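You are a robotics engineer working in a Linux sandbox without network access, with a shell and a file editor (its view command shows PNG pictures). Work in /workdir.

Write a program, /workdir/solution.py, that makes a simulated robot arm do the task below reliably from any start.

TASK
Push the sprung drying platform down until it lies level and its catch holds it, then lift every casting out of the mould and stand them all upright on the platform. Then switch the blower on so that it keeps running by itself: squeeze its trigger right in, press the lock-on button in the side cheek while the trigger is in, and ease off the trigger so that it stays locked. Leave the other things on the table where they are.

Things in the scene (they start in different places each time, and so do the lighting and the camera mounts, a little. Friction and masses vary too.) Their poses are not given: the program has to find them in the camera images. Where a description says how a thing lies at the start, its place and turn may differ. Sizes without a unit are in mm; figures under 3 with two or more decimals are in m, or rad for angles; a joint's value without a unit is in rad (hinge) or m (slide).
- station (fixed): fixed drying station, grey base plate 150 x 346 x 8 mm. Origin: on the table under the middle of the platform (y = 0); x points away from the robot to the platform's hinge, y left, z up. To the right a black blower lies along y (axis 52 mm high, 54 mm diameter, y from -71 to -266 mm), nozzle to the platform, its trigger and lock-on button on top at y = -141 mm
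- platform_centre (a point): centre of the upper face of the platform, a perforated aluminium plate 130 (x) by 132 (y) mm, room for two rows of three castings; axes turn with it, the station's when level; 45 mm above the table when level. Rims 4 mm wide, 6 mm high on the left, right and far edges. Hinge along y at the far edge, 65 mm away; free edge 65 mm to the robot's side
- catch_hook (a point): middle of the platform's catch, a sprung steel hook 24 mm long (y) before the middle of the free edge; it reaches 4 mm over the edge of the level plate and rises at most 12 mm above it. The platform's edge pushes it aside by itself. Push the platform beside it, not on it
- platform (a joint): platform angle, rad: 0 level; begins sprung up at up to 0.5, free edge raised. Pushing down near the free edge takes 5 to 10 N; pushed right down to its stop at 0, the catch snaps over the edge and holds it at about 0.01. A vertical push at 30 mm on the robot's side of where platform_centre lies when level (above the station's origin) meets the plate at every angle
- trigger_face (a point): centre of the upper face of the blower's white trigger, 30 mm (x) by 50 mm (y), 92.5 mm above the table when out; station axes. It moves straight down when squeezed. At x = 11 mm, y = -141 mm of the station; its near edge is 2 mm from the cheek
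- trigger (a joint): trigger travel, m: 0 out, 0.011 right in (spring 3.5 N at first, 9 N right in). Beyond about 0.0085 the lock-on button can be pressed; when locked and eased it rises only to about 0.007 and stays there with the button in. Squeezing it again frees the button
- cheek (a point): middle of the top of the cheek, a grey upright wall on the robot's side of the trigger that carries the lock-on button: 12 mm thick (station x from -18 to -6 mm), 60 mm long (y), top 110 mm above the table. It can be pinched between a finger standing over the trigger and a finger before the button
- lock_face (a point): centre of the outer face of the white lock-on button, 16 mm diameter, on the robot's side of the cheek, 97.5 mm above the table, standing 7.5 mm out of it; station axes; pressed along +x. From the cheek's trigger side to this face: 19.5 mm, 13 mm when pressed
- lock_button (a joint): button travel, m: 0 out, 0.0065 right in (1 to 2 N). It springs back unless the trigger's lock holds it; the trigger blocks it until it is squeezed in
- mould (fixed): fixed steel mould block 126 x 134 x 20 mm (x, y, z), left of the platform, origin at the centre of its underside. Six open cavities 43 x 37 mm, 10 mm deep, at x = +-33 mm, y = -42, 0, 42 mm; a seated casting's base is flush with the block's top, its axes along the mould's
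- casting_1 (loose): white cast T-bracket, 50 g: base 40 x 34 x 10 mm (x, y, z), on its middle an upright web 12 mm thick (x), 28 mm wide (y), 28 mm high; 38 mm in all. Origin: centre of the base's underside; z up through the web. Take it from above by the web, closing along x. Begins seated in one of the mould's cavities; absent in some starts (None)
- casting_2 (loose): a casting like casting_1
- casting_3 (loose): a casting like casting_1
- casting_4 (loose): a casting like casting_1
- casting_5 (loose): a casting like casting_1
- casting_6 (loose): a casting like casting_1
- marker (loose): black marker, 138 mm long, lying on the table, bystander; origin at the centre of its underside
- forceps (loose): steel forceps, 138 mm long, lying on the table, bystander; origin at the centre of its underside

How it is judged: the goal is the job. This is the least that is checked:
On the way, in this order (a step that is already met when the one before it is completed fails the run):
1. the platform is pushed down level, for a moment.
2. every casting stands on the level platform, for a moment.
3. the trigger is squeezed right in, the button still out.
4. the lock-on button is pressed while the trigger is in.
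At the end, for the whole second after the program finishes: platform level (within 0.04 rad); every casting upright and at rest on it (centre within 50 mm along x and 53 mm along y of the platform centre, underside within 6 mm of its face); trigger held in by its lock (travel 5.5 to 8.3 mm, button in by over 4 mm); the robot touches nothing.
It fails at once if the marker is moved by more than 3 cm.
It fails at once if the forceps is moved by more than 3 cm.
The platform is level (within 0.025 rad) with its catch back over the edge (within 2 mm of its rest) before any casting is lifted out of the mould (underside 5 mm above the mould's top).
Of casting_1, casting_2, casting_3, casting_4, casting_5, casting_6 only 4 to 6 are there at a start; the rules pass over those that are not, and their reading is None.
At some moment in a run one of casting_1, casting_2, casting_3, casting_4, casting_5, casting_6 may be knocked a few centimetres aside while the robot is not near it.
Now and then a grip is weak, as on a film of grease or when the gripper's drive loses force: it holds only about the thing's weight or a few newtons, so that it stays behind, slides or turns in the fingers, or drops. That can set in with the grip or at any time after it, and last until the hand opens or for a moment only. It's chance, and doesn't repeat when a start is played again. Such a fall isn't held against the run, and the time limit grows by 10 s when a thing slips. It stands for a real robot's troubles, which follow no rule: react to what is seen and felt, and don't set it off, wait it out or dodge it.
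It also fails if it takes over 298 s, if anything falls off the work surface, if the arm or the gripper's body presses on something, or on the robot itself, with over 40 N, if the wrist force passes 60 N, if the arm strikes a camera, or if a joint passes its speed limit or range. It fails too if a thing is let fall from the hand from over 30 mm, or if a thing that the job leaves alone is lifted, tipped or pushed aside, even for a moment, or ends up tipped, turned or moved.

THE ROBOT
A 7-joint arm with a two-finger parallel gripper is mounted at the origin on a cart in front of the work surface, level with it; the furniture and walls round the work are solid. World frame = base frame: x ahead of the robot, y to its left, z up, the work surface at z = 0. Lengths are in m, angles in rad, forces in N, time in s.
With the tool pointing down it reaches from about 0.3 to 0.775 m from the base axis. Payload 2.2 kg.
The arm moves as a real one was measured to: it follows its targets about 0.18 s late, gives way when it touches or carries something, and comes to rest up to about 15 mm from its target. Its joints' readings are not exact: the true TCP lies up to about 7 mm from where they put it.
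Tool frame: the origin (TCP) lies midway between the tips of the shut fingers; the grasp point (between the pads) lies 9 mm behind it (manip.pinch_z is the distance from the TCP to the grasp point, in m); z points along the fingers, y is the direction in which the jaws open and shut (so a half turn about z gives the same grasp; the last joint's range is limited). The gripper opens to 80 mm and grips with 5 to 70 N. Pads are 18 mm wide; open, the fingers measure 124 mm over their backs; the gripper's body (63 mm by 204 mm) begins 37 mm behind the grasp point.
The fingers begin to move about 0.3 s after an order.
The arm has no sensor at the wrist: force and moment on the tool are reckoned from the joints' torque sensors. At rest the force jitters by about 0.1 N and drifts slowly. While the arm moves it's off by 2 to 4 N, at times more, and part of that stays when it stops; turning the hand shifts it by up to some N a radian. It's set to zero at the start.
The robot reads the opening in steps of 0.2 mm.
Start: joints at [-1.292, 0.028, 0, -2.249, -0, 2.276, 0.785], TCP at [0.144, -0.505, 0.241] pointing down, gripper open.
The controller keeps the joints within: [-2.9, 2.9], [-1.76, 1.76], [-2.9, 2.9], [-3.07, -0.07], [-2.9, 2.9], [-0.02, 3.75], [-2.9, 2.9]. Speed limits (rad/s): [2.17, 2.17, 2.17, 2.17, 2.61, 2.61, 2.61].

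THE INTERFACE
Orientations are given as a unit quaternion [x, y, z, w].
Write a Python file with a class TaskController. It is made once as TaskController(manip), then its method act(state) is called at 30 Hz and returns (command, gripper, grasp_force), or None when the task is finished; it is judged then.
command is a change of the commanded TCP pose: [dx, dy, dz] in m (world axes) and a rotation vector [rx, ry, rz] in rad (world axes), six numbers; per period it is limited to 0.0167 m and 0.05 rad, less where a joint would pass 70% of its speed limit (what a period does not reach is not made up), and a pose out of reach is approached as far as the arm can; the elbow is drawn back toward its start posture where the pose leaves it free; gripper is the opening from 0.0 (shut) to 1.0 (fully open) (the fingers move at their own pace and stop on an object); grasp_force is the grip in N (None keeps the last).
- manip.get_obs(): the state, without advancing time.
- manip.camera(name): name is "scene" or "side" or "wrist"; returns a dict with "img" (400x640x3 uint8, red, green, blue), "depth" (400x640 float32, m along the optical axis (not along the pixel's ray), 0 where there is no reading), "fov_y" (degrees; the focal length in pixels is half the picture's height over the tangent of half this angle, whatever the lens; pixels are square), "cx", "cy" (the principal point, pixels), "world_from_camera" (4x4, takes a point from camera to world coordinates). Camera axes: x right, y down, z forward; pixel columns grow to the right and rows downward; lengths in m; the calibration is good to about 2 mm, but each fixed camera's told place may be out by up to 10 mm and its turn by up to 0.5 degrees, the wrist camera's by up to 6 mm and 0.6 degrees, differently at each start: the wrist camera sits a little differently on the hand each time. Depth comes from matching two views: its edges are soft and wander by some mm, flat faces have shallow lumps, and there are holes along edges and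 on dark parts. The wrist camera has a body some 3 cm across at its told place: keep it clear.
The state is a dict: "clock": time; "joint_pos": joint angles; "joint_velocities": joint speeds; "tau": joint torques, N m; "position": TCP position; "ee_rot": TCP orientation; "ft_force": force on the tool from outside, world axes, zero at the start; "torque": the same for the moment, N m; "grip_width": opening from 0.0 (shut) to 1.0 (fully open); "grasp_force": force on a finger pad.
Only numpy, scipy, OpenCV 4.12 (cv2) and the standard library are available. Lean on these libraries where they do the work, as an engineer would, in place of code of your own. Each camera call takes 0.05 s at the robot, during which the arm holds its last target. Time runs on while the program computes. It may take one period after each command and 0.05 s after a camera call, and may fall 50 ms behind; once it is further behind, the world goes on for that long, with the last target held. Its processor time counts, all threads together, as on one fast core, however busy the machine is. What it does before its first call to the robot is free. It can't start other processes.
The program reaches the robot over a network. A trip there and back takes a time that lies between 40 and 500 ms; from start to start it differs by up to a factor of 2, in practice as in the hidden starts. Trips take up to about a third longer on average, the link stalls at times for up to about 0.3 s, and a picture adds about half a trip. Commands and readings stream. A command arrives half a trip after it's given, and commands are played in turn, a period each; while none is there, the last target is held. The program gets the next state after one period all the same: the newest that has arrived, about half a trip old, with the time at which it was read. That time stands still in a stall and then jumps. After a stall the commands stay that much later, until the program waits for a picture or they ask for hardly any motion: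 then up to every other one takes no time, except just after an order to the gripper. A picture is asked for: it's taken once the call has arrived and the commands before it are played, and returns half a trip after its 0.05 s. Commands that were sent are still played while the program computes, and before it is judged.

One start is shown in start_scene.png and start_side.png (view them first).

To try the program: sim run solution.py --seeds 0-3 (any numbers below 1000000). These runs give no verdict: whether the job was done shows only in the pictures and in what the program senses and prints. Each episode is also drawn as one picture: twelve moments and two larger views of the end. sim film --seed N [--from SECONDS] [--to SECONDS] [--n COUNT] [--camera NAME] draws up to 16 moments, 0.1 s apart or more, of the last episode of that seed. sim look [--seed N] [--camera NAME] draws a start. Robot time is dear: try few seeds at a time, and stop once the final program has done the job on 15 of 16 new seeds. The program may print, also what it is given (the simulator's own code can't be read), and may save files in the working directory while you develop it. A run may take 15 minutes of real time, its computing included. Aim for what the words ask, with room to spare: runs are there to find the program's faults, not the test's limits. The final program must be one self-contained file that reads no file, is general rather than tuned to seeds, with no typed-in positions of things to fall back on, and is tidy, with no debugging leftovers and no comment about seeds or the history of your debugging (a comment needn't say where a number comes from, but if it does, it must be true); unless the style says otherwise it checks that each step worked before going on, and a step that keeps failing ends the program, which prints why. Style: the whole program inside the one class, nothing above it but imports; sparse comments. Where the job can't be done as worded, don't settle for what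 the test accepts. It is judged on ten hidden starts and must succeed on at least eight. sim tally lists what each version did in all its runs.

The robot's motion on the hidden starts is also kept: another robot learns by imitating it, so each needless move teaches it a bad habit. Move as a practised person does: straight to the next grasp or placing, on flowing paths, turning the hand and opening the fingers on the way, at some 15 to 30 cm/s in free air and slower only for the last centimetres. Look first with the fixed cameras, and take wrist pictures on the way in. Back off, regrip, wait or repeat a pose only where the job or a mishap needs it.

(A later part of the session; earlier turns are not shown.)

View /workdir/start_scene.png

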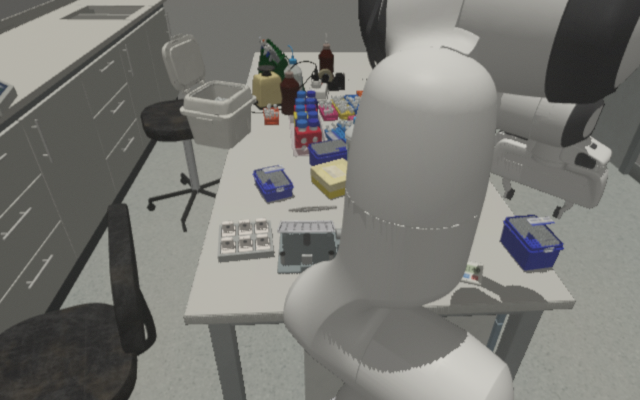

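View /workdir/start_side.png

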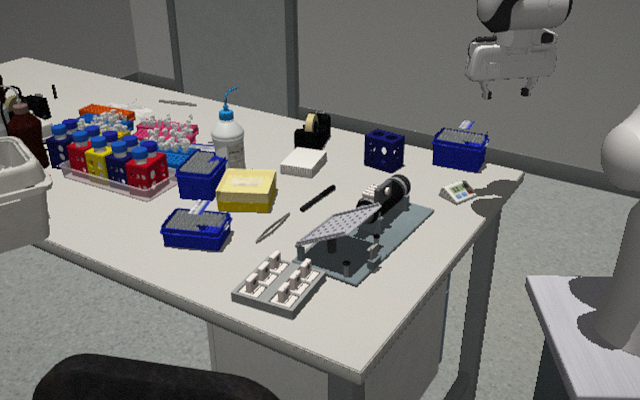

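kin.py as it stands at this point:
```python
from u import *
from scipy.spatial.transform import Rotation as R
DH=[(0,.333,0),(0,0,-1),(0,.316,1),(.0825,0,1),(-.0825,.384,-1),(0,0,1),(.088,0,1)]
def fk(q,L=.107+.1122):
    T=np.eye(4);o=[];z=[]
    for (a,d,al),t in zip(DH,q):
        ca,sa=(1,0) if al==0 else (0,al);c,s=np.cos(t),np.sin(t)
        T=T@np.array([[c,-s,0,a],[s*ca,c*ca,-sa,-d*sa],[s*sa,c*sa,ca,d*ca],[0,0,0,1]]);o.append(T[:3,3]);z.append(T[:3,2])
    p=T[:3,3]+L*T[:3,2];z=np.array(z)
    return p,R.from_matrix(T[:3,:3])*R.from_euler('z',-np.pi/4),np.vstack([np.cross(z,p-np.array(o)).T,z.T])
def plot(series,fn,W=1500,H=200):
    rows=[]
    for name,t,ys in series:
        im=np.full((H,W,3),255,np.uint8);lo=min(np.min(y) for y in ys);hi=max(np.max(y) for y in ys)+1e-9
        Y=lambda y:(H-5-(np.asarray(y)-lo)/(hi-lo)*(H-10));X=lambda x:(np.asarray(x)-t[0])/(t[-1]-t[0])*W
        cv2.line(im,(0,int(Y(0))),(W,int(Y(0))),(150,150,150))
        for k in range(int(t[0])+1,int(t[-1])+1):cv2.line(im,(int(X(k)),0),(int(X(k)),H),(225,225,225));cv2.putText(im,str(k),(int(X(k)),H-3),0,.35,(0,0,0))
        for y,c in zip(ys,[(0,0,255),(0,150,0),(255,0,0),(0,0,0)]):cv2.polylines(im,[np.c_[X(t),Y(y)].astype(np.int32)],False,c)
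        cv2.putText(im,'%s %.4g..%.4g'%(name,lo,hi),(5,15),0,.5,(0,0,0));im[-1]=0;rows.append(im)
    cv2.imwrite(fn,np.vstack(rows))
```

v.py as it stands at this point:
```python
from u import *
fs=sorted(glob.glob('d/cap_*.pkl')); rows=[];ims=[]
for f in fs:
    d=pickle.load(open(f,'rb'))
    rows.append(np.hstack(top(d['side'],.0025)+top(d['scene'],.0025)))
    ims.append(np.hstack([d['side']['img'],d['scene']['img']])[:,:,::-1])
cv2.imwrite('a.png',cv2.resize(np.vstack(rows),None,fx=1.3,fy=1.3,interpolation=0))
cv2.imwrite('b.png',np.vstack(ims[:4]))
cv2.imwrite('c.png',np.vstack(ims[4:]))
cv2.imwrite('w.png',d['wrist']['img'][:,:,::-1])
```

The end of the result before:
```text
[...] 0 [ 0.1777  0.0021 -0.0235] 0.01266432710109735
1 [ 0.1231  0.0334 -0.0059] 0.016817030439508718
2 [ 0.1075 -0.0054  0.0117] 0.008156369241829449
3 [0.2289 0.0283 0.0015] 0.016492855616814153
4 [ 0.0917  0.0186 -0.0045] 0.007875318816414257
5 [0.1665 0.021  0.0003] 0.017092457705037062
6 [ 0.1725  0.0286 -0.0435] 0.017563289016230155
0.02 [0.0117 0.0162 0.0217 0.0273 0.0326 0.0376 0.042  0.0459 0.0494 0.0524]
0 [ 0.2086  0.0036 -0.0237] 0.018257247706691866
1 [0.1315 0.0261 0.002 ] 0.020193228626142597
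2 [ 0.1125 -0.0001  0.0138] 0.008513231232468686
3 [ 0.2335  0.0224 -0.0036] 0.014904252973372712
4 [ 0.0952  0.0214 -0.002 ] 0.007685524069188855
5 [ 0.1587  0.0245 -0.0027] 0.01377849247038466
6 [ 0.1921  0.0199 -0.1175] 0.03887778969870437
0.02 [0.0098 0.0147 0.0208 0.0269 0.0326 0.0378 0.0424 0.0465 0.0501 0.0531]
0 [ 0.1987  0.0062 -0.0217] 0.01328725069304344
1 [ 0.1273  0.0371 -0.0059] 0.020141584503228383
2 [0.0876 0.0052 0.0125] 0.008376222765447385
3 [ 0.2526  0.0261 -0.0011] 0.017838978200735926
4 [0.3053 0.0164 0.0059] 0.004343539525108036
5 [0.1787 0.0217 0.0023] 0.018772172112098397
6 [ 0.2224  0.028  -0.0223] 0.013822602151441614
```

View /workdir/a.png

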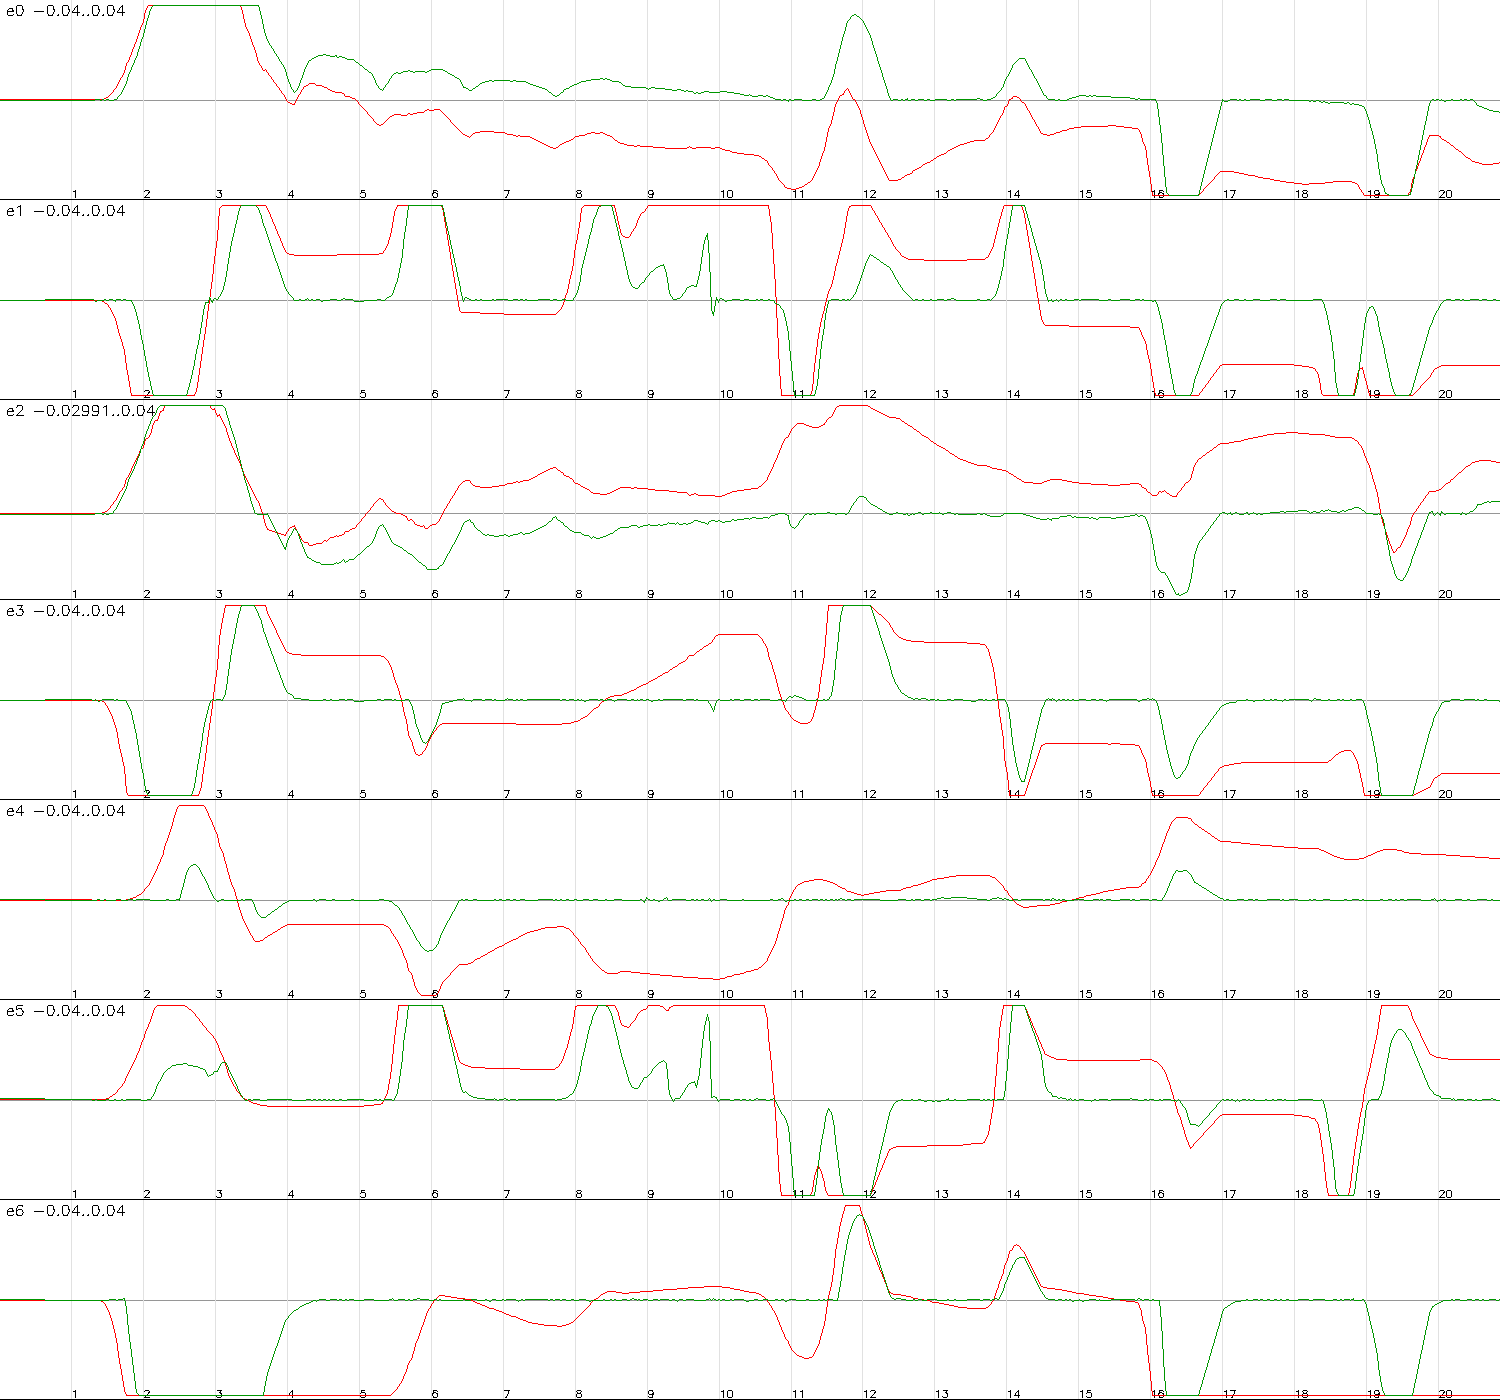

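```bash
cd /workdir; sed -n '1,11p' idn.py > idn2.py; cat >> idn2.py <<'E'
Kq=np.array([40,30,50,25,35,25,10.]);Dq=np.array([4,6,5,5,3,2,1.]);Dx=np.array([37,37,37,2,2,2.])
for f in sorted(glob.glob('d/ex_*'))[::-1]:
  log,pics,b=pickle.load(open(f,'rb'))
  M=np.array([l['joint_pos'] for l in log]);V=np.array([l['joint_velocities'] for l in log]);t=np.array([l['clock'] for l in log])
  Q=ik(log,.02);Js=[fk(q)[2] for q in M];good=np.ones(len(t),bool)
  for i in np.where(np.diff(t)>.06)[0]:good[i:i+6]=False
  best=[]
  for kx in (300,400,550,750):
   for dl in (2,3,4,5,6):
    Kx=np.array([kx]*3+[15]*3);E=np.roll(Q,dl,0)-M;E[:dl]=0
    E=np.array([np.linalg.pinv(J)@J@e for J,e in zip(Js,E)])
    T=np.array([Kq*e+J.T@(Kx*(J@e))-Dq*v-J.T@(Dx*(J@v)) for J,e,v in zip(Js,E,V)]);Acc=np.gradient(V,axis=0)*30
    r=[]
    for j in range(7):
      k=(abs(V[:,j])>.03)&((t<7.8)|(t>11.2))&good;A=np.c_[np.sign(V[:,j]),V[:,j],np.ones(len(t)),Acc[:,j]][k];x=np.linalg.lstsq(A,T[k,j],rcond=None)[0];r.append(np.r_[x,np.std(A@x-T[k,j])])
    best.append((np.sum(np.array(r)[:,-1]),kx,dl,np.array(r),T))
  b=min(best,key=lambda a:a[0]);print([(round(float(a[0]),2),a[1],a[2]) for a in sorted(best,key=lambda a:a[0])[:4]]);print(b[3])
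plot([('e%d'%j,t,[np.clip(b[4][:,j],-3,3),np.clip(V[:,j]*10,-1,1)]) for j in range(7)],'a.png',H=150)
E
python3 idn2.py
```

View /workdir/a.png

```text
  File "/workdir/idn2.py", line 12
    Kq=np.array([40,30,50,25,35,25,10.]);Dq=np.array([4,6,5,5,3,2,1.]);Dx=np.array([37,37,37,2,2,2.])
    ^^
IndentationError: expected an indented block after 'for' statement on line 11
```

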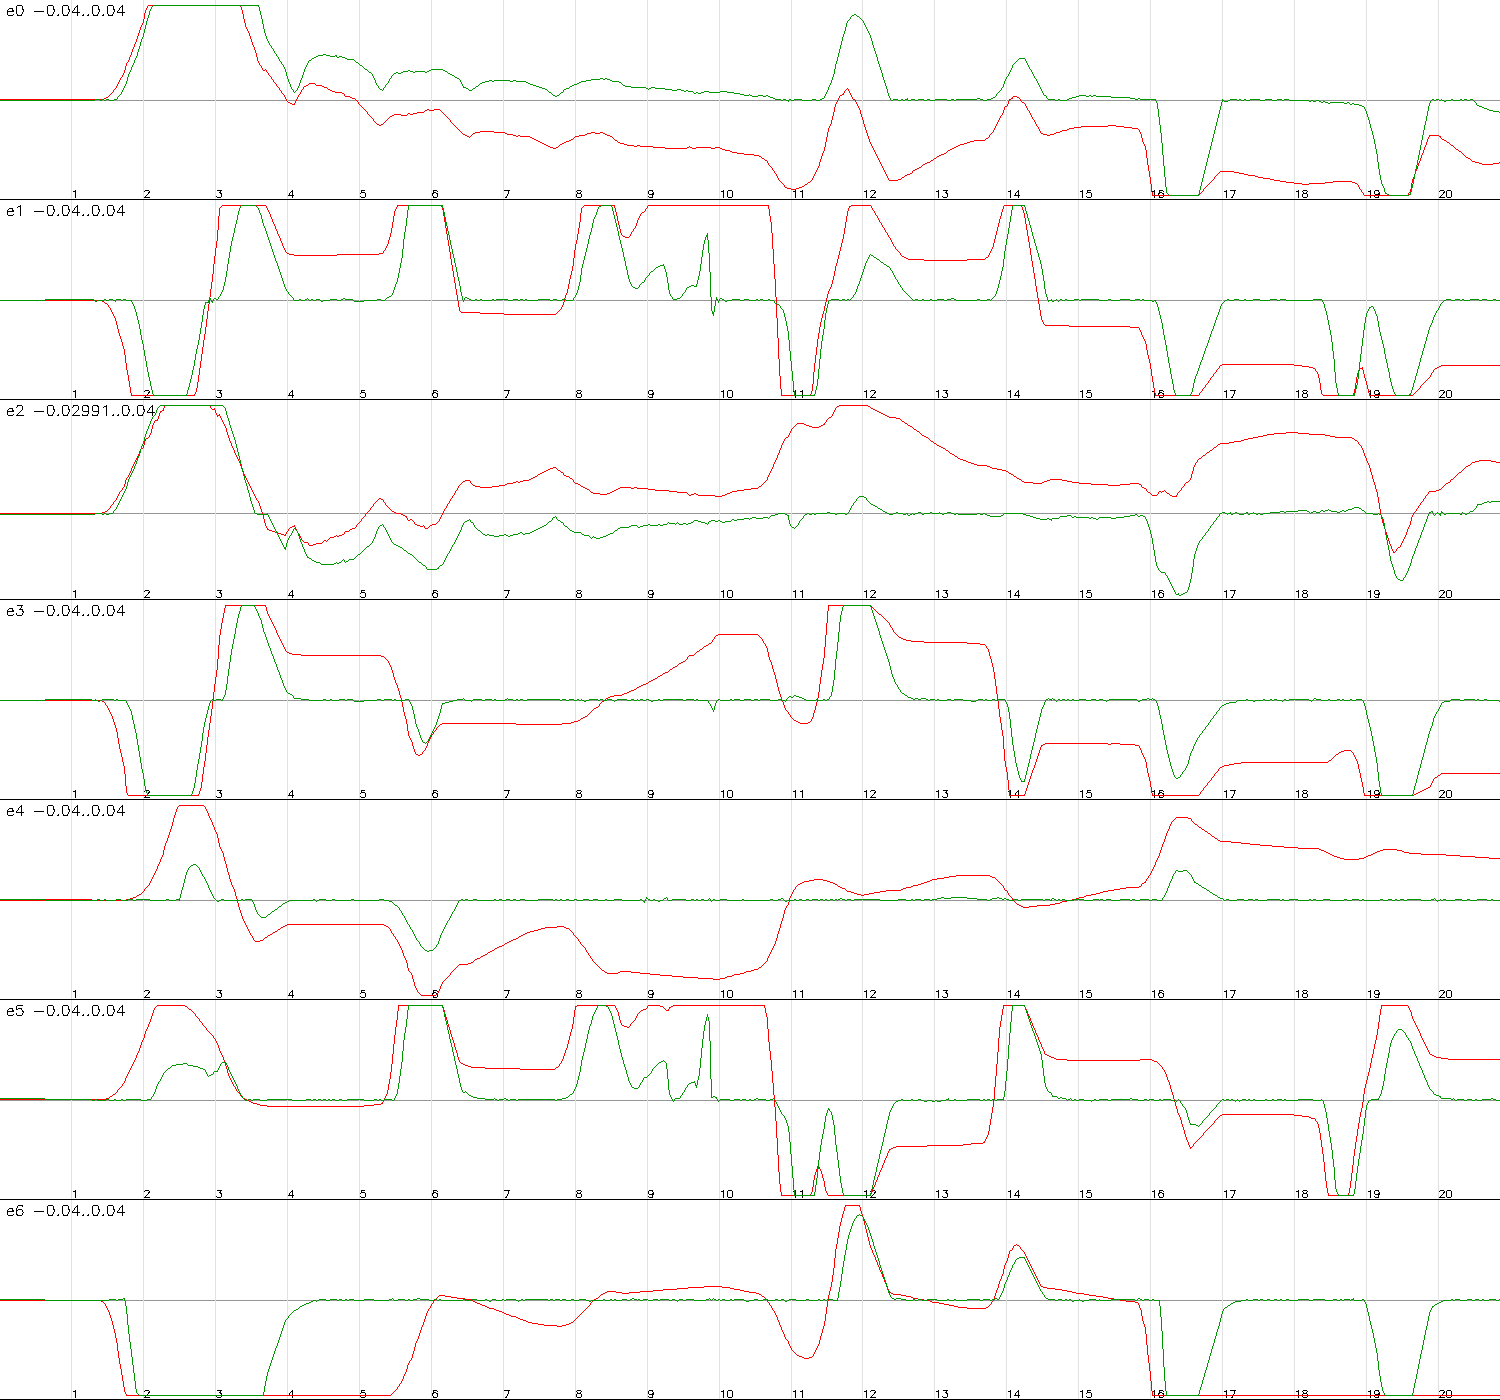

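```bash
cd /workdir; sed -i 11d idn2.py; python3 idn2.py
cat > fg2.py <<'E'
from kin import *
np.set_printoptions(precision=2,suppress=True,linewidth=200)
def cal(c,st):
    P,ok=cloud(c);r=R.from_quat(st['ee_rot']);Q=r.inv().apply(P[ok]-st['position'])*1e3
    Q=Q[(Q[:,2]<8)&(Q[:,2]>-27)&(abs(abs(Q[:,1])-45)<15)&(abs(Q[:,0])<18)]
    def mode(v):
        v=np.sort(v);n=np.searchsorted(v,v+1.5)-np.arange(len(v));i=n.argmax();return np.median(v[abs(v-v[i]-.75)<1.2])
    z=mode(Q[:,2]);B=Q[(Q[:,2]>z+2)&(Q[:,2]<z+14)];x=mode(B[:,0]);B=B[B[:,0]<x-2]
    a,b=np.median(B[B[:,1]>0,1]),np.median(B[B[:,1]<0,1])
    L=Q[abs(Q[:,2]-z)<1]
    return np.array([x,(a+b)/2,z,a-b,np.percentile(L[:,0],99)-x,np.percentile(L[:,0],1)-x])
A=[]
for f in sorted(glob.glob('d/cap_*.pkl')):
    d=pickle.load(open(f,'rb'));A.append(cal(d['wrist'],d['st']));print(f,A[-1])
print(np.mean(A,0))
for f in sorted(glob.glob('d/ex_*')):
  log,pics,b=pickle.load(open(f,'rb'));k=cal(pics[0],pics[0]['st']);off=(np.array([9,0,-17])-k[:3])/1e3
  print(f,'min z',min(l['position'][2] for l in log)*1e3)
  for c in pics[1:]:
    P,ok=cloud(c);P=P[ok]+R.from_quat(c['st']['ee_rot']).apply(off);P=R.from_euler('z',-b[2],degrees=True).apply(P-np.r_[b[1],0]);o=[]
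    for k in (abs(P[:,2])<.015),(abs(P[:,2]-.045)<.012)&(abs(P[:,:2])<.05).all(1):
        Q=P[k]
        if len(Q)<100:continue
        for th in(.006,.003,.002,.002):
            A=np.c_[Q[:,:2],np.ones(len(Q))];x=np.linalg.lstsq(A,Q[:,2],rcond=None)[0];e=A@x-Q[:,2];Q=Q[abs(e)<th]
        o.append(np.r_[x,e.std()]*1e3)
    print('%9s'%c['n'],*o)
E
python3 fg2.py
```

```text
[(3.29, 300, 5), (3.41, 300, 4), (4.02, 400, 6), (4.05, 300, 6)]
[[ 0.4222 -1.8109 -0.183   1.5983  0.5963]
 [ 1.1299 -2.8009 -0.0732  1.227   0.5403]
 [-0.1369 -3.8514  0.961   1.5386  0.7033]
 [ 1.3777  0.1583  0.1737  0.8607  0.7838]
 [ 1.0949 -2.0355 -0.694   0.0328  0.1165]
 [ 0.5721  0.8256 -0.0912 -0.0173  0.1749]
 [ 0.712  -0.2801 -1.0987 -0.205   0.3796]]
[(3.96, 300, 5), (4.12, 300, 6), (4.46, 300, 4), (4.48, 400, 6)]
[[-0.6843  7.8791  0.7806  2.8052  0.7857]
 [ 1.3963 -3.4479  0.0349  1.3526  0.5561]
 [-0.7383 10.0519  2.3822  0.7806  1.0527]
 [ 1.0845  0.7795 -0.1554  0.8958  0.4203]
 [ 0.8104 -1.6201 -1.9492  0.2631  0.1609]
 [ 0.5707  1.0384 -0.047  -0.0038  0.1279]
 [ 0.3674  1.2129 -2.7888 -0.3899  0.8518]]
[(2.25, 300, 6), (2.65, 300, 5), (3.17, 400, 6), (3.77, 300, 4)]
[[ 0.236   0.0223 -0.3281  1.1052  0.4584]
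 [ 1.0748 -2.4078 -0.2137  1.2085  0.4866]
 [ 0.3064 -3.2269  0.4351  0.9596  0.3833]
 [ 1.0923  0.6586  0.0467  0.7219  0.4836]
 [ 0.8547  3.3033 -0.0572  0.0304  0.1381]
 [ 0.5463  0.9775 -0.0759 -0.0352  0.132 ]
 [ 0.601   0.3632 -0.4715 -0.0641  0.1687]]
d/cap_490239.pkl [  9.43   0.39 -20.42  80.83   0.64 -17.21]
d/cap_490714.pkl [  5.69   2.31 -20.02  80.87   0.76 -17.35]
d/cap_491535.pkl [  8.78  -1.84 -19.21  80.93   0.79 -17.43]
d/cap_491921.pkl [  8.77   1.93 -22.23  80.99   0.75 -17.48]
d/cap_497241.pkl [  9.75   0.09 -13.25  80.87   0.73 -17.27]
d/cap_508408.pkl [  6.63  -3.87 -19.18  80.63   0.72 -17.14]
d/cap_514594.pkl [  4.32   0.69 -17.18  80.97   0.79 -17.63]
d/cap_517164.pkl [ 12.82   1.43 -15.1   81.16   0.65 -17.25]
[  8.27   0.14 -18.32  80.91   0.73 -17.35]
d/ex_490714.pkl min z 46.42219740616335
  over_mv [10.8  -8.85  2.64  0.72]
     over [10.91 -8.84  2.66  0.72]
   pre_mv [ 9.77 -5.81  2.39  0.65] [171.42  -2.81  48.29   0.54]
      pre [ 9.39 -5.66  2.3   0.65] [174.15  -5.92  48.18   0.59]
 mould_mv [10.99 -5.95  2.92  0.67] [ 1.47 -5.93 48.57  0.56]
    mould [11.22 -5.92  2.97  0.67] [ 2.41 -6.17 48.63  0.55]
  mlow_mv [10.35 -3.79  2.91  0.63] [ 2.63  1.47 48.36  0.52]
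     mlow [ 9.84 -3.5   2.79  0.63] [ -2.4  105.33  42.99   0.51]
  plat_mv [ 8.79 -8.98  1.5   0.65] [-0.33 -9.17 47.14  0.62]
     plat [ 8.84 -9.18  1.45  0.65] [-0.17 -9.31 47.09  0.62]
  trig_mv [  7.41 -11.94   0.17   0.66] [ -2.11 -11.51  45.85   0.7 ]
     trig [  7.33 -11.93   0.13   0.66] [ -1.52 -11.1   45.83   0.7 ]
d/ex_508408.pkl min z 46.778130247575405
  over_mv [ 14.15 -16.64   3.75   0.71] [-382.79  -23.37   75.38    0.5 ]
     over [ 14.28 -16.65   3.77   0.71]
   pre_mv [ 14.06 -14.44   3.37   0.66] [-417.54  -38.42   76.82    0.48]
      pre [ 13.78 -14.19   3.27   0.65] [-433.74  -38.2    77.41    0.44]
 mould_mv [ 15.37 -13.89   4.38   0.67] [  6.76 -14.76  49.91   0.55]
    mould [ 15.57 -13.91   4.45   0.67] [  6.7  -14.31  49.96   0.55]
  mlow_mv [ 15.36 -11.87   4.35   0.63] [ 7.11  0.58 49.29  0.51]
     mlow [ 14.94 -11.52   4.22   0.63] [11.01 42.76 46.85  0.46]
  plat_mv [ 12.11 -17.54   1.78   0.65] [  3.   -18.21  47.3    0.63]
     plat [ 12.24 -17.87   1.74   0.65] [  3.04 -18.4   47.25   0.63]
  trig_mv [  9.66 -20.43  -0.14   0.66] [  0.31 -21.04  45.34   0.7 ]
     trig [  9.58 -20.48  -0.17   0.66] [  0.33 -20.69  45.32   0.7 ]
d/ex_514594.pkl min z 46.773906080203254
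  over_mv [24.55 -9.53  3.    0.72] [129.25  77.41  41.74   0.87]
     over [24.73 -9.36  2.98  0.72] [127.7  208.38  35.52   0.97]
   pre_mv [23.84 -7.3   2.92  0.66] [ 77.62 215.67  33.42   0.81]
      pre [23.58 -7.04  2.84  0.65] [ 65.03 215.59  32.71   0.82]
 mould_mv [25.12 -6.92  3.16  0.67] [15.81 -5.73 48.89  0.57]
    mould [25.33 -6.94  3.16  0.67] [16.41 -5.94 48.88  0.56]
  mlow_mv [24.84 -5.09  3.58  0.63] [ 19.4  167.45  42.2    0.6 ]
     mlow [24.34 -4.81  3.49  0.63]
  plat_mv [ 22.69 -10.66   1.02   0.65] [ 13.41 -10.07  46.74   0.62]
     plat [ 22.8  -10.79   1.01   0.65] [ 13.41 -10.39  46.73   0.63]
  trig_mv [ 20.84 -13.25   0.1    0.66] [ 11.5  -13.87  45.8    0.7 ]
     trig [ 20.81 -13.14   0.16   0.67] [ 11.58 -13.83  45.84   0.7 ]
```

```bash
cd /workdir; sed -n '1,10p' idn.py > idn3.py; cat >> idn3.py <<'E'
from scipy.optimize import least_squares
Kq=np.array([40,30,50,25,35,25,10.]);Dq=np.array([4,6,5,5,3,2,1.])
D=[]
for f in sorted(glob.glob('d/ex_*')):
  log,pics,b=pickle.load(open(f,'rb'))
  M=np.array([l['joint_pos'] for l in log]);t=np.array([l['clock'] for l in log])
  ts=t.copy();ts[0]=t[1]-.03
  for i in np.where(np.diff(t)>.12)[0]:ts[i]=t[i+1]-1/30
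  T=np.arange(1,t[-1],1/60);I=lambda A,t:np.array([np.interp(T,t,a) for a in A.T]).T
  M=I(M,t);D.append((T,I(ik(log,.0167),ts),M,np.array([fk(q)[2] for q in M]),np.array([fk(q,.107)[2] for q in M])))
def res(X,full=False):
  out=[]
  for n,(T,Q,M,Jt,Jf) in enumerate(D):
    B=len(X);q=np.tile(M[0],(B,1));v=q*0;F=X[:,:7];e=[]
    Qd=np.array([[np.interp(T-x[14+n],T,a) for a in Q.T] for x in X])
    kx=np.repeat(np.c_[X[:,7]*400,X[:,8]*15],3,1);dx=np.repeat(np.c_[X[:,9]*37,X[:,9]*2],3,1)
    for i in range(len(T)):
      J=Jf[i]+X[:,10,None,None]*(Jt[i]-Jf[i]);JT=J.transpose(0,2,1)
      K=np.diag(Kq)+JT@(kx[:,:,None]*J);Dm=np.diag(Dq)*X[:,11,None,None]+JT@(dx[:,:,None]*J)
      Mm=X[:,12,None,None]*(Jf[i][:3].T@Jf[i][:3])+X[:,13,None,None]*np.eye(7)
      A=Mm*60+Dm+K/60;b=np.einsum('bij,bj->bi',Mm*60,v)+np.einsum('bij,bj->bi',K,Qd[:,:,i]-q)
      for it in range(4):
        v=np.linalg.solve(A+np.eye(7)*(F/(abs(v)+.002))[:,None,:],b[...,None])[...,0]
      q=q+v/60
      if 7.8<T[i]<11.6:q[:]=M[i]
      e.append((q-M[i])@Jt[i].T*[1e3,1e3,1e3,100,100,100])
    out.append(np.array(e).transpose(1,0,2))
  o=np.concatenate(out,1)
  return o if full else o.reshape(len(X),-1)
x=np.r_[.5,1.1,.5,1.1,.8,.5,.5,1,1,1,0,1,4,.1,.1,.1,.1]
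def jac(x):
  r=res(np.vstack([x,x+np.eye(len(x))*.003]));return (r[1:]-r[0]).T/.003
s=least_squares(lambda x:res(x[None])[0],x,jac,loss='soft_l1',max_nfev=25);print(s.x);e=res(s.x[None],1)[0];print(e.std(0),np.median(abs(e),0))
E
OMP_NUM_THREADS=1 python3 idn3.py
cat > ds.py <<'E'
from kin import *
np.set_printoptions(precision=3,suppress=True,linewidth=200)
rows=[]
for f in sorted(glob.glob('d/ex_*')):
  log,pics,b=pickle.load(open(f,'rb'));ims=[]
  for c in pics:
    if c['n'] not in('over','mould','plat'):continue
    P,ok=cloud(c);k=ok&(abs(P[...,2])<.015);A=np.dstack([P[...,:2],np.ones((400,640))])
    for th in(.006,.003,.003,.003):
        x=np.linalg.lstsq(A[k],P[k][:,2],rcond=None)[0];e=P[...,2]-A@x;k=ok&(abs(e)<th)
    ims.append(cv2.applyColorMap(cv2.medianBlur(np.clip(128+e/.003*128,0,255).astype(np.uint8),5),cv2.COLORMAP_TURBO))
  rows.append(np.hstack(ims))
cv2.imwrite('a.png',np.vstack(rows))
E
python3 ds.py
```

View /workdir/a.png

```text
[ 1.3619  1.4803  1.8182  2.3785  1.1366  0.6237  2.5047  1.6595  1.6659  2.2384  0.1447  1.1812 10.3749  0.3687  0.1727  0.1769  0.1362]
[1.3439 1.5641 1.1713 0.8829 0.274  3.9923] [0.7105 0.4525 0.6658 0.3544 0.1654 1.8978]
```

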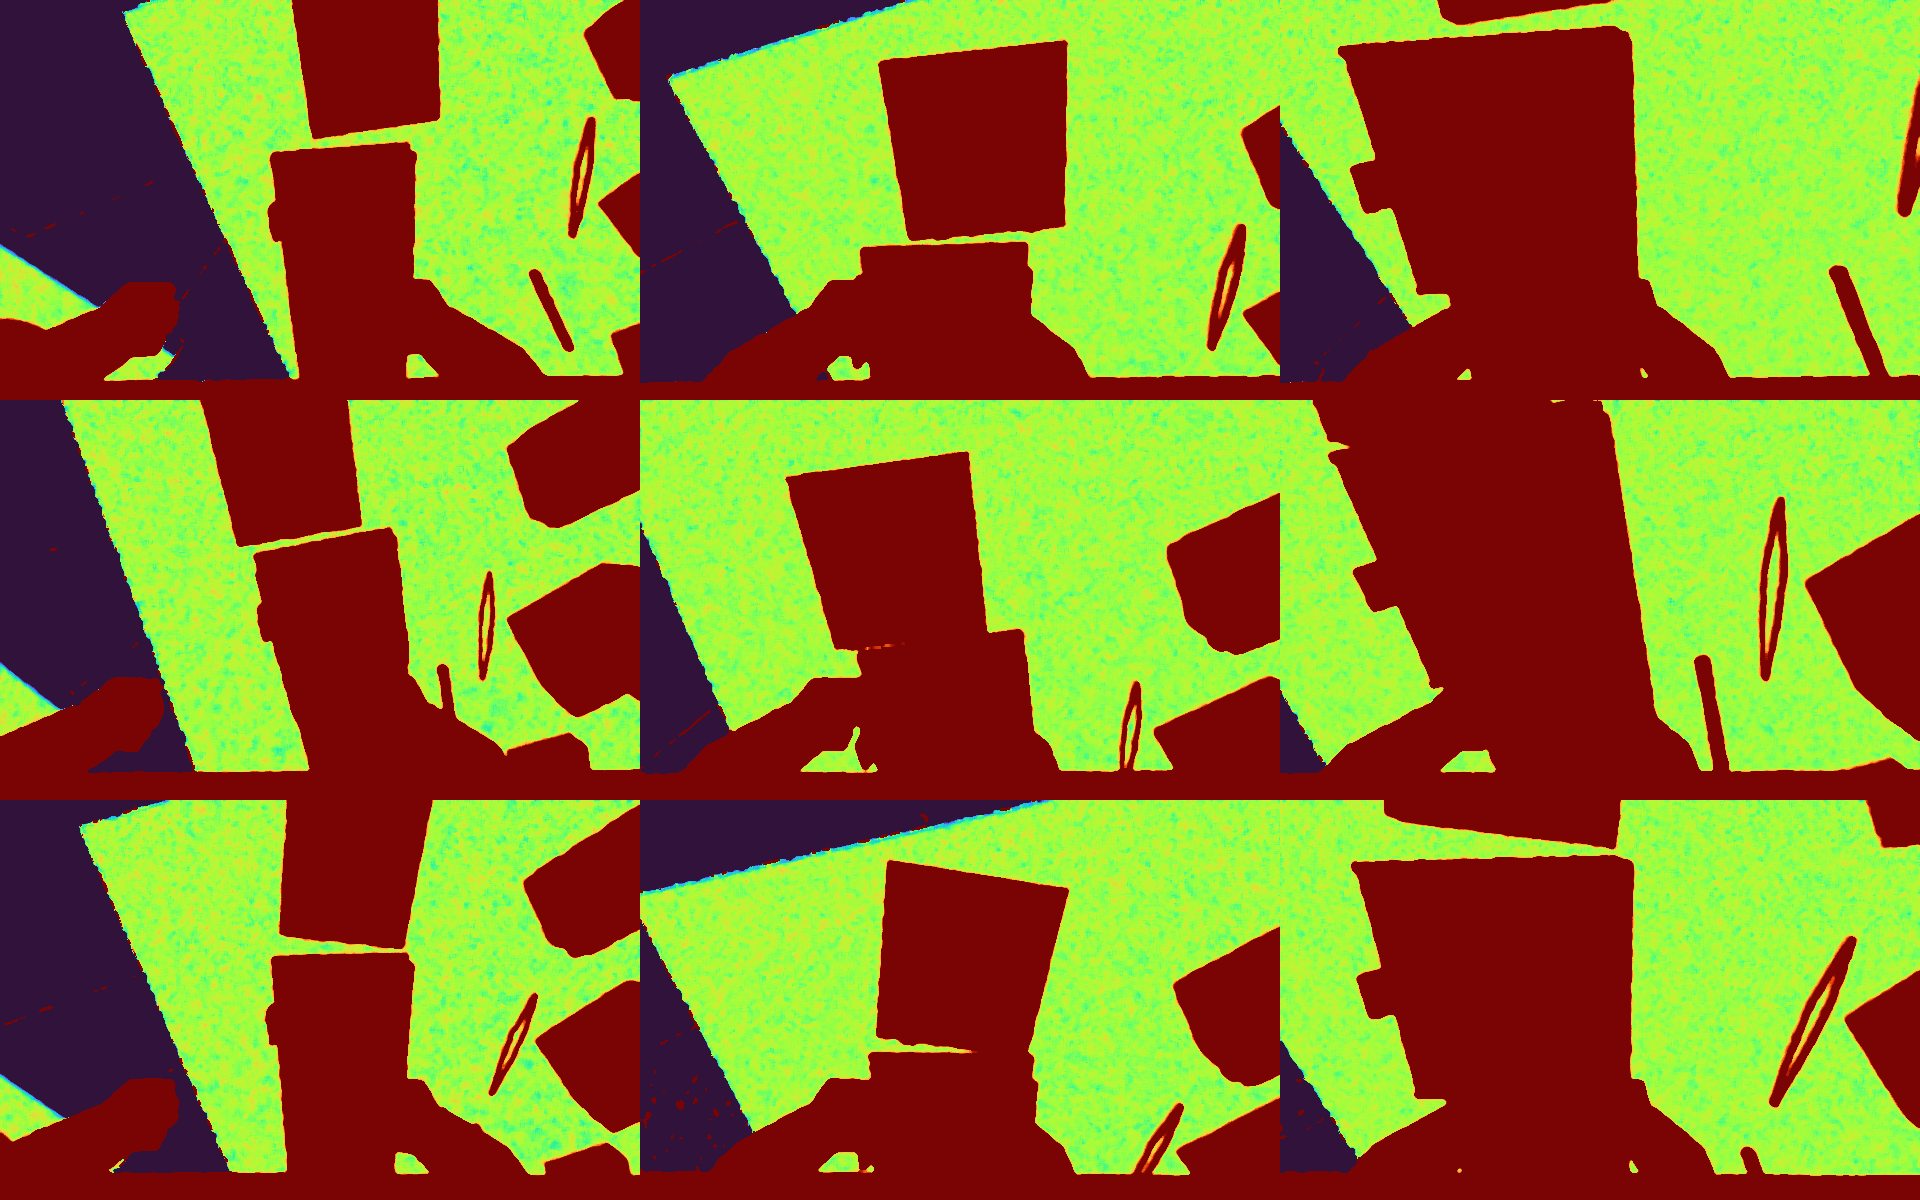

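```bash
cd /workdir; python3 - <<'E'
s=open('idn3.py').read()
s=s.replace("  M=np.array([l['joint_pos'] for l in log]);t=","""  rs=[R.from_quat(l['cr']) for l in log];r=rs[0]
  for i in range(1,len(log)):
    w=(rs[i]*rs[i-1].inv()).as_rotvec();w*=min(1,.05/(np.linalg.norm(w)+1e-12));r=R.from_rotvec(w)*r;log[i]['cr']=r.as_quat()
  M=np.array([l['joint_pos'] for l in log]);t=""")
open('idn3.py','w').write(s)
E
OMP_NUM_THREADS=1 python3 idn3.py
```

```text
[0.8471 1.454  1.7041 2.3468 1.4145 0.6309 1.5197 1.6967 1.9661 2.2493 0.3394 1.1539 9.9073 0.3663 0.1798 0.181  0.1417]
[1.4177 1.502  1.1262 0.7548 0.3089 0.5702] [0.7773 0.4168 0.6186 0.5049 0.251  0.3109]
```

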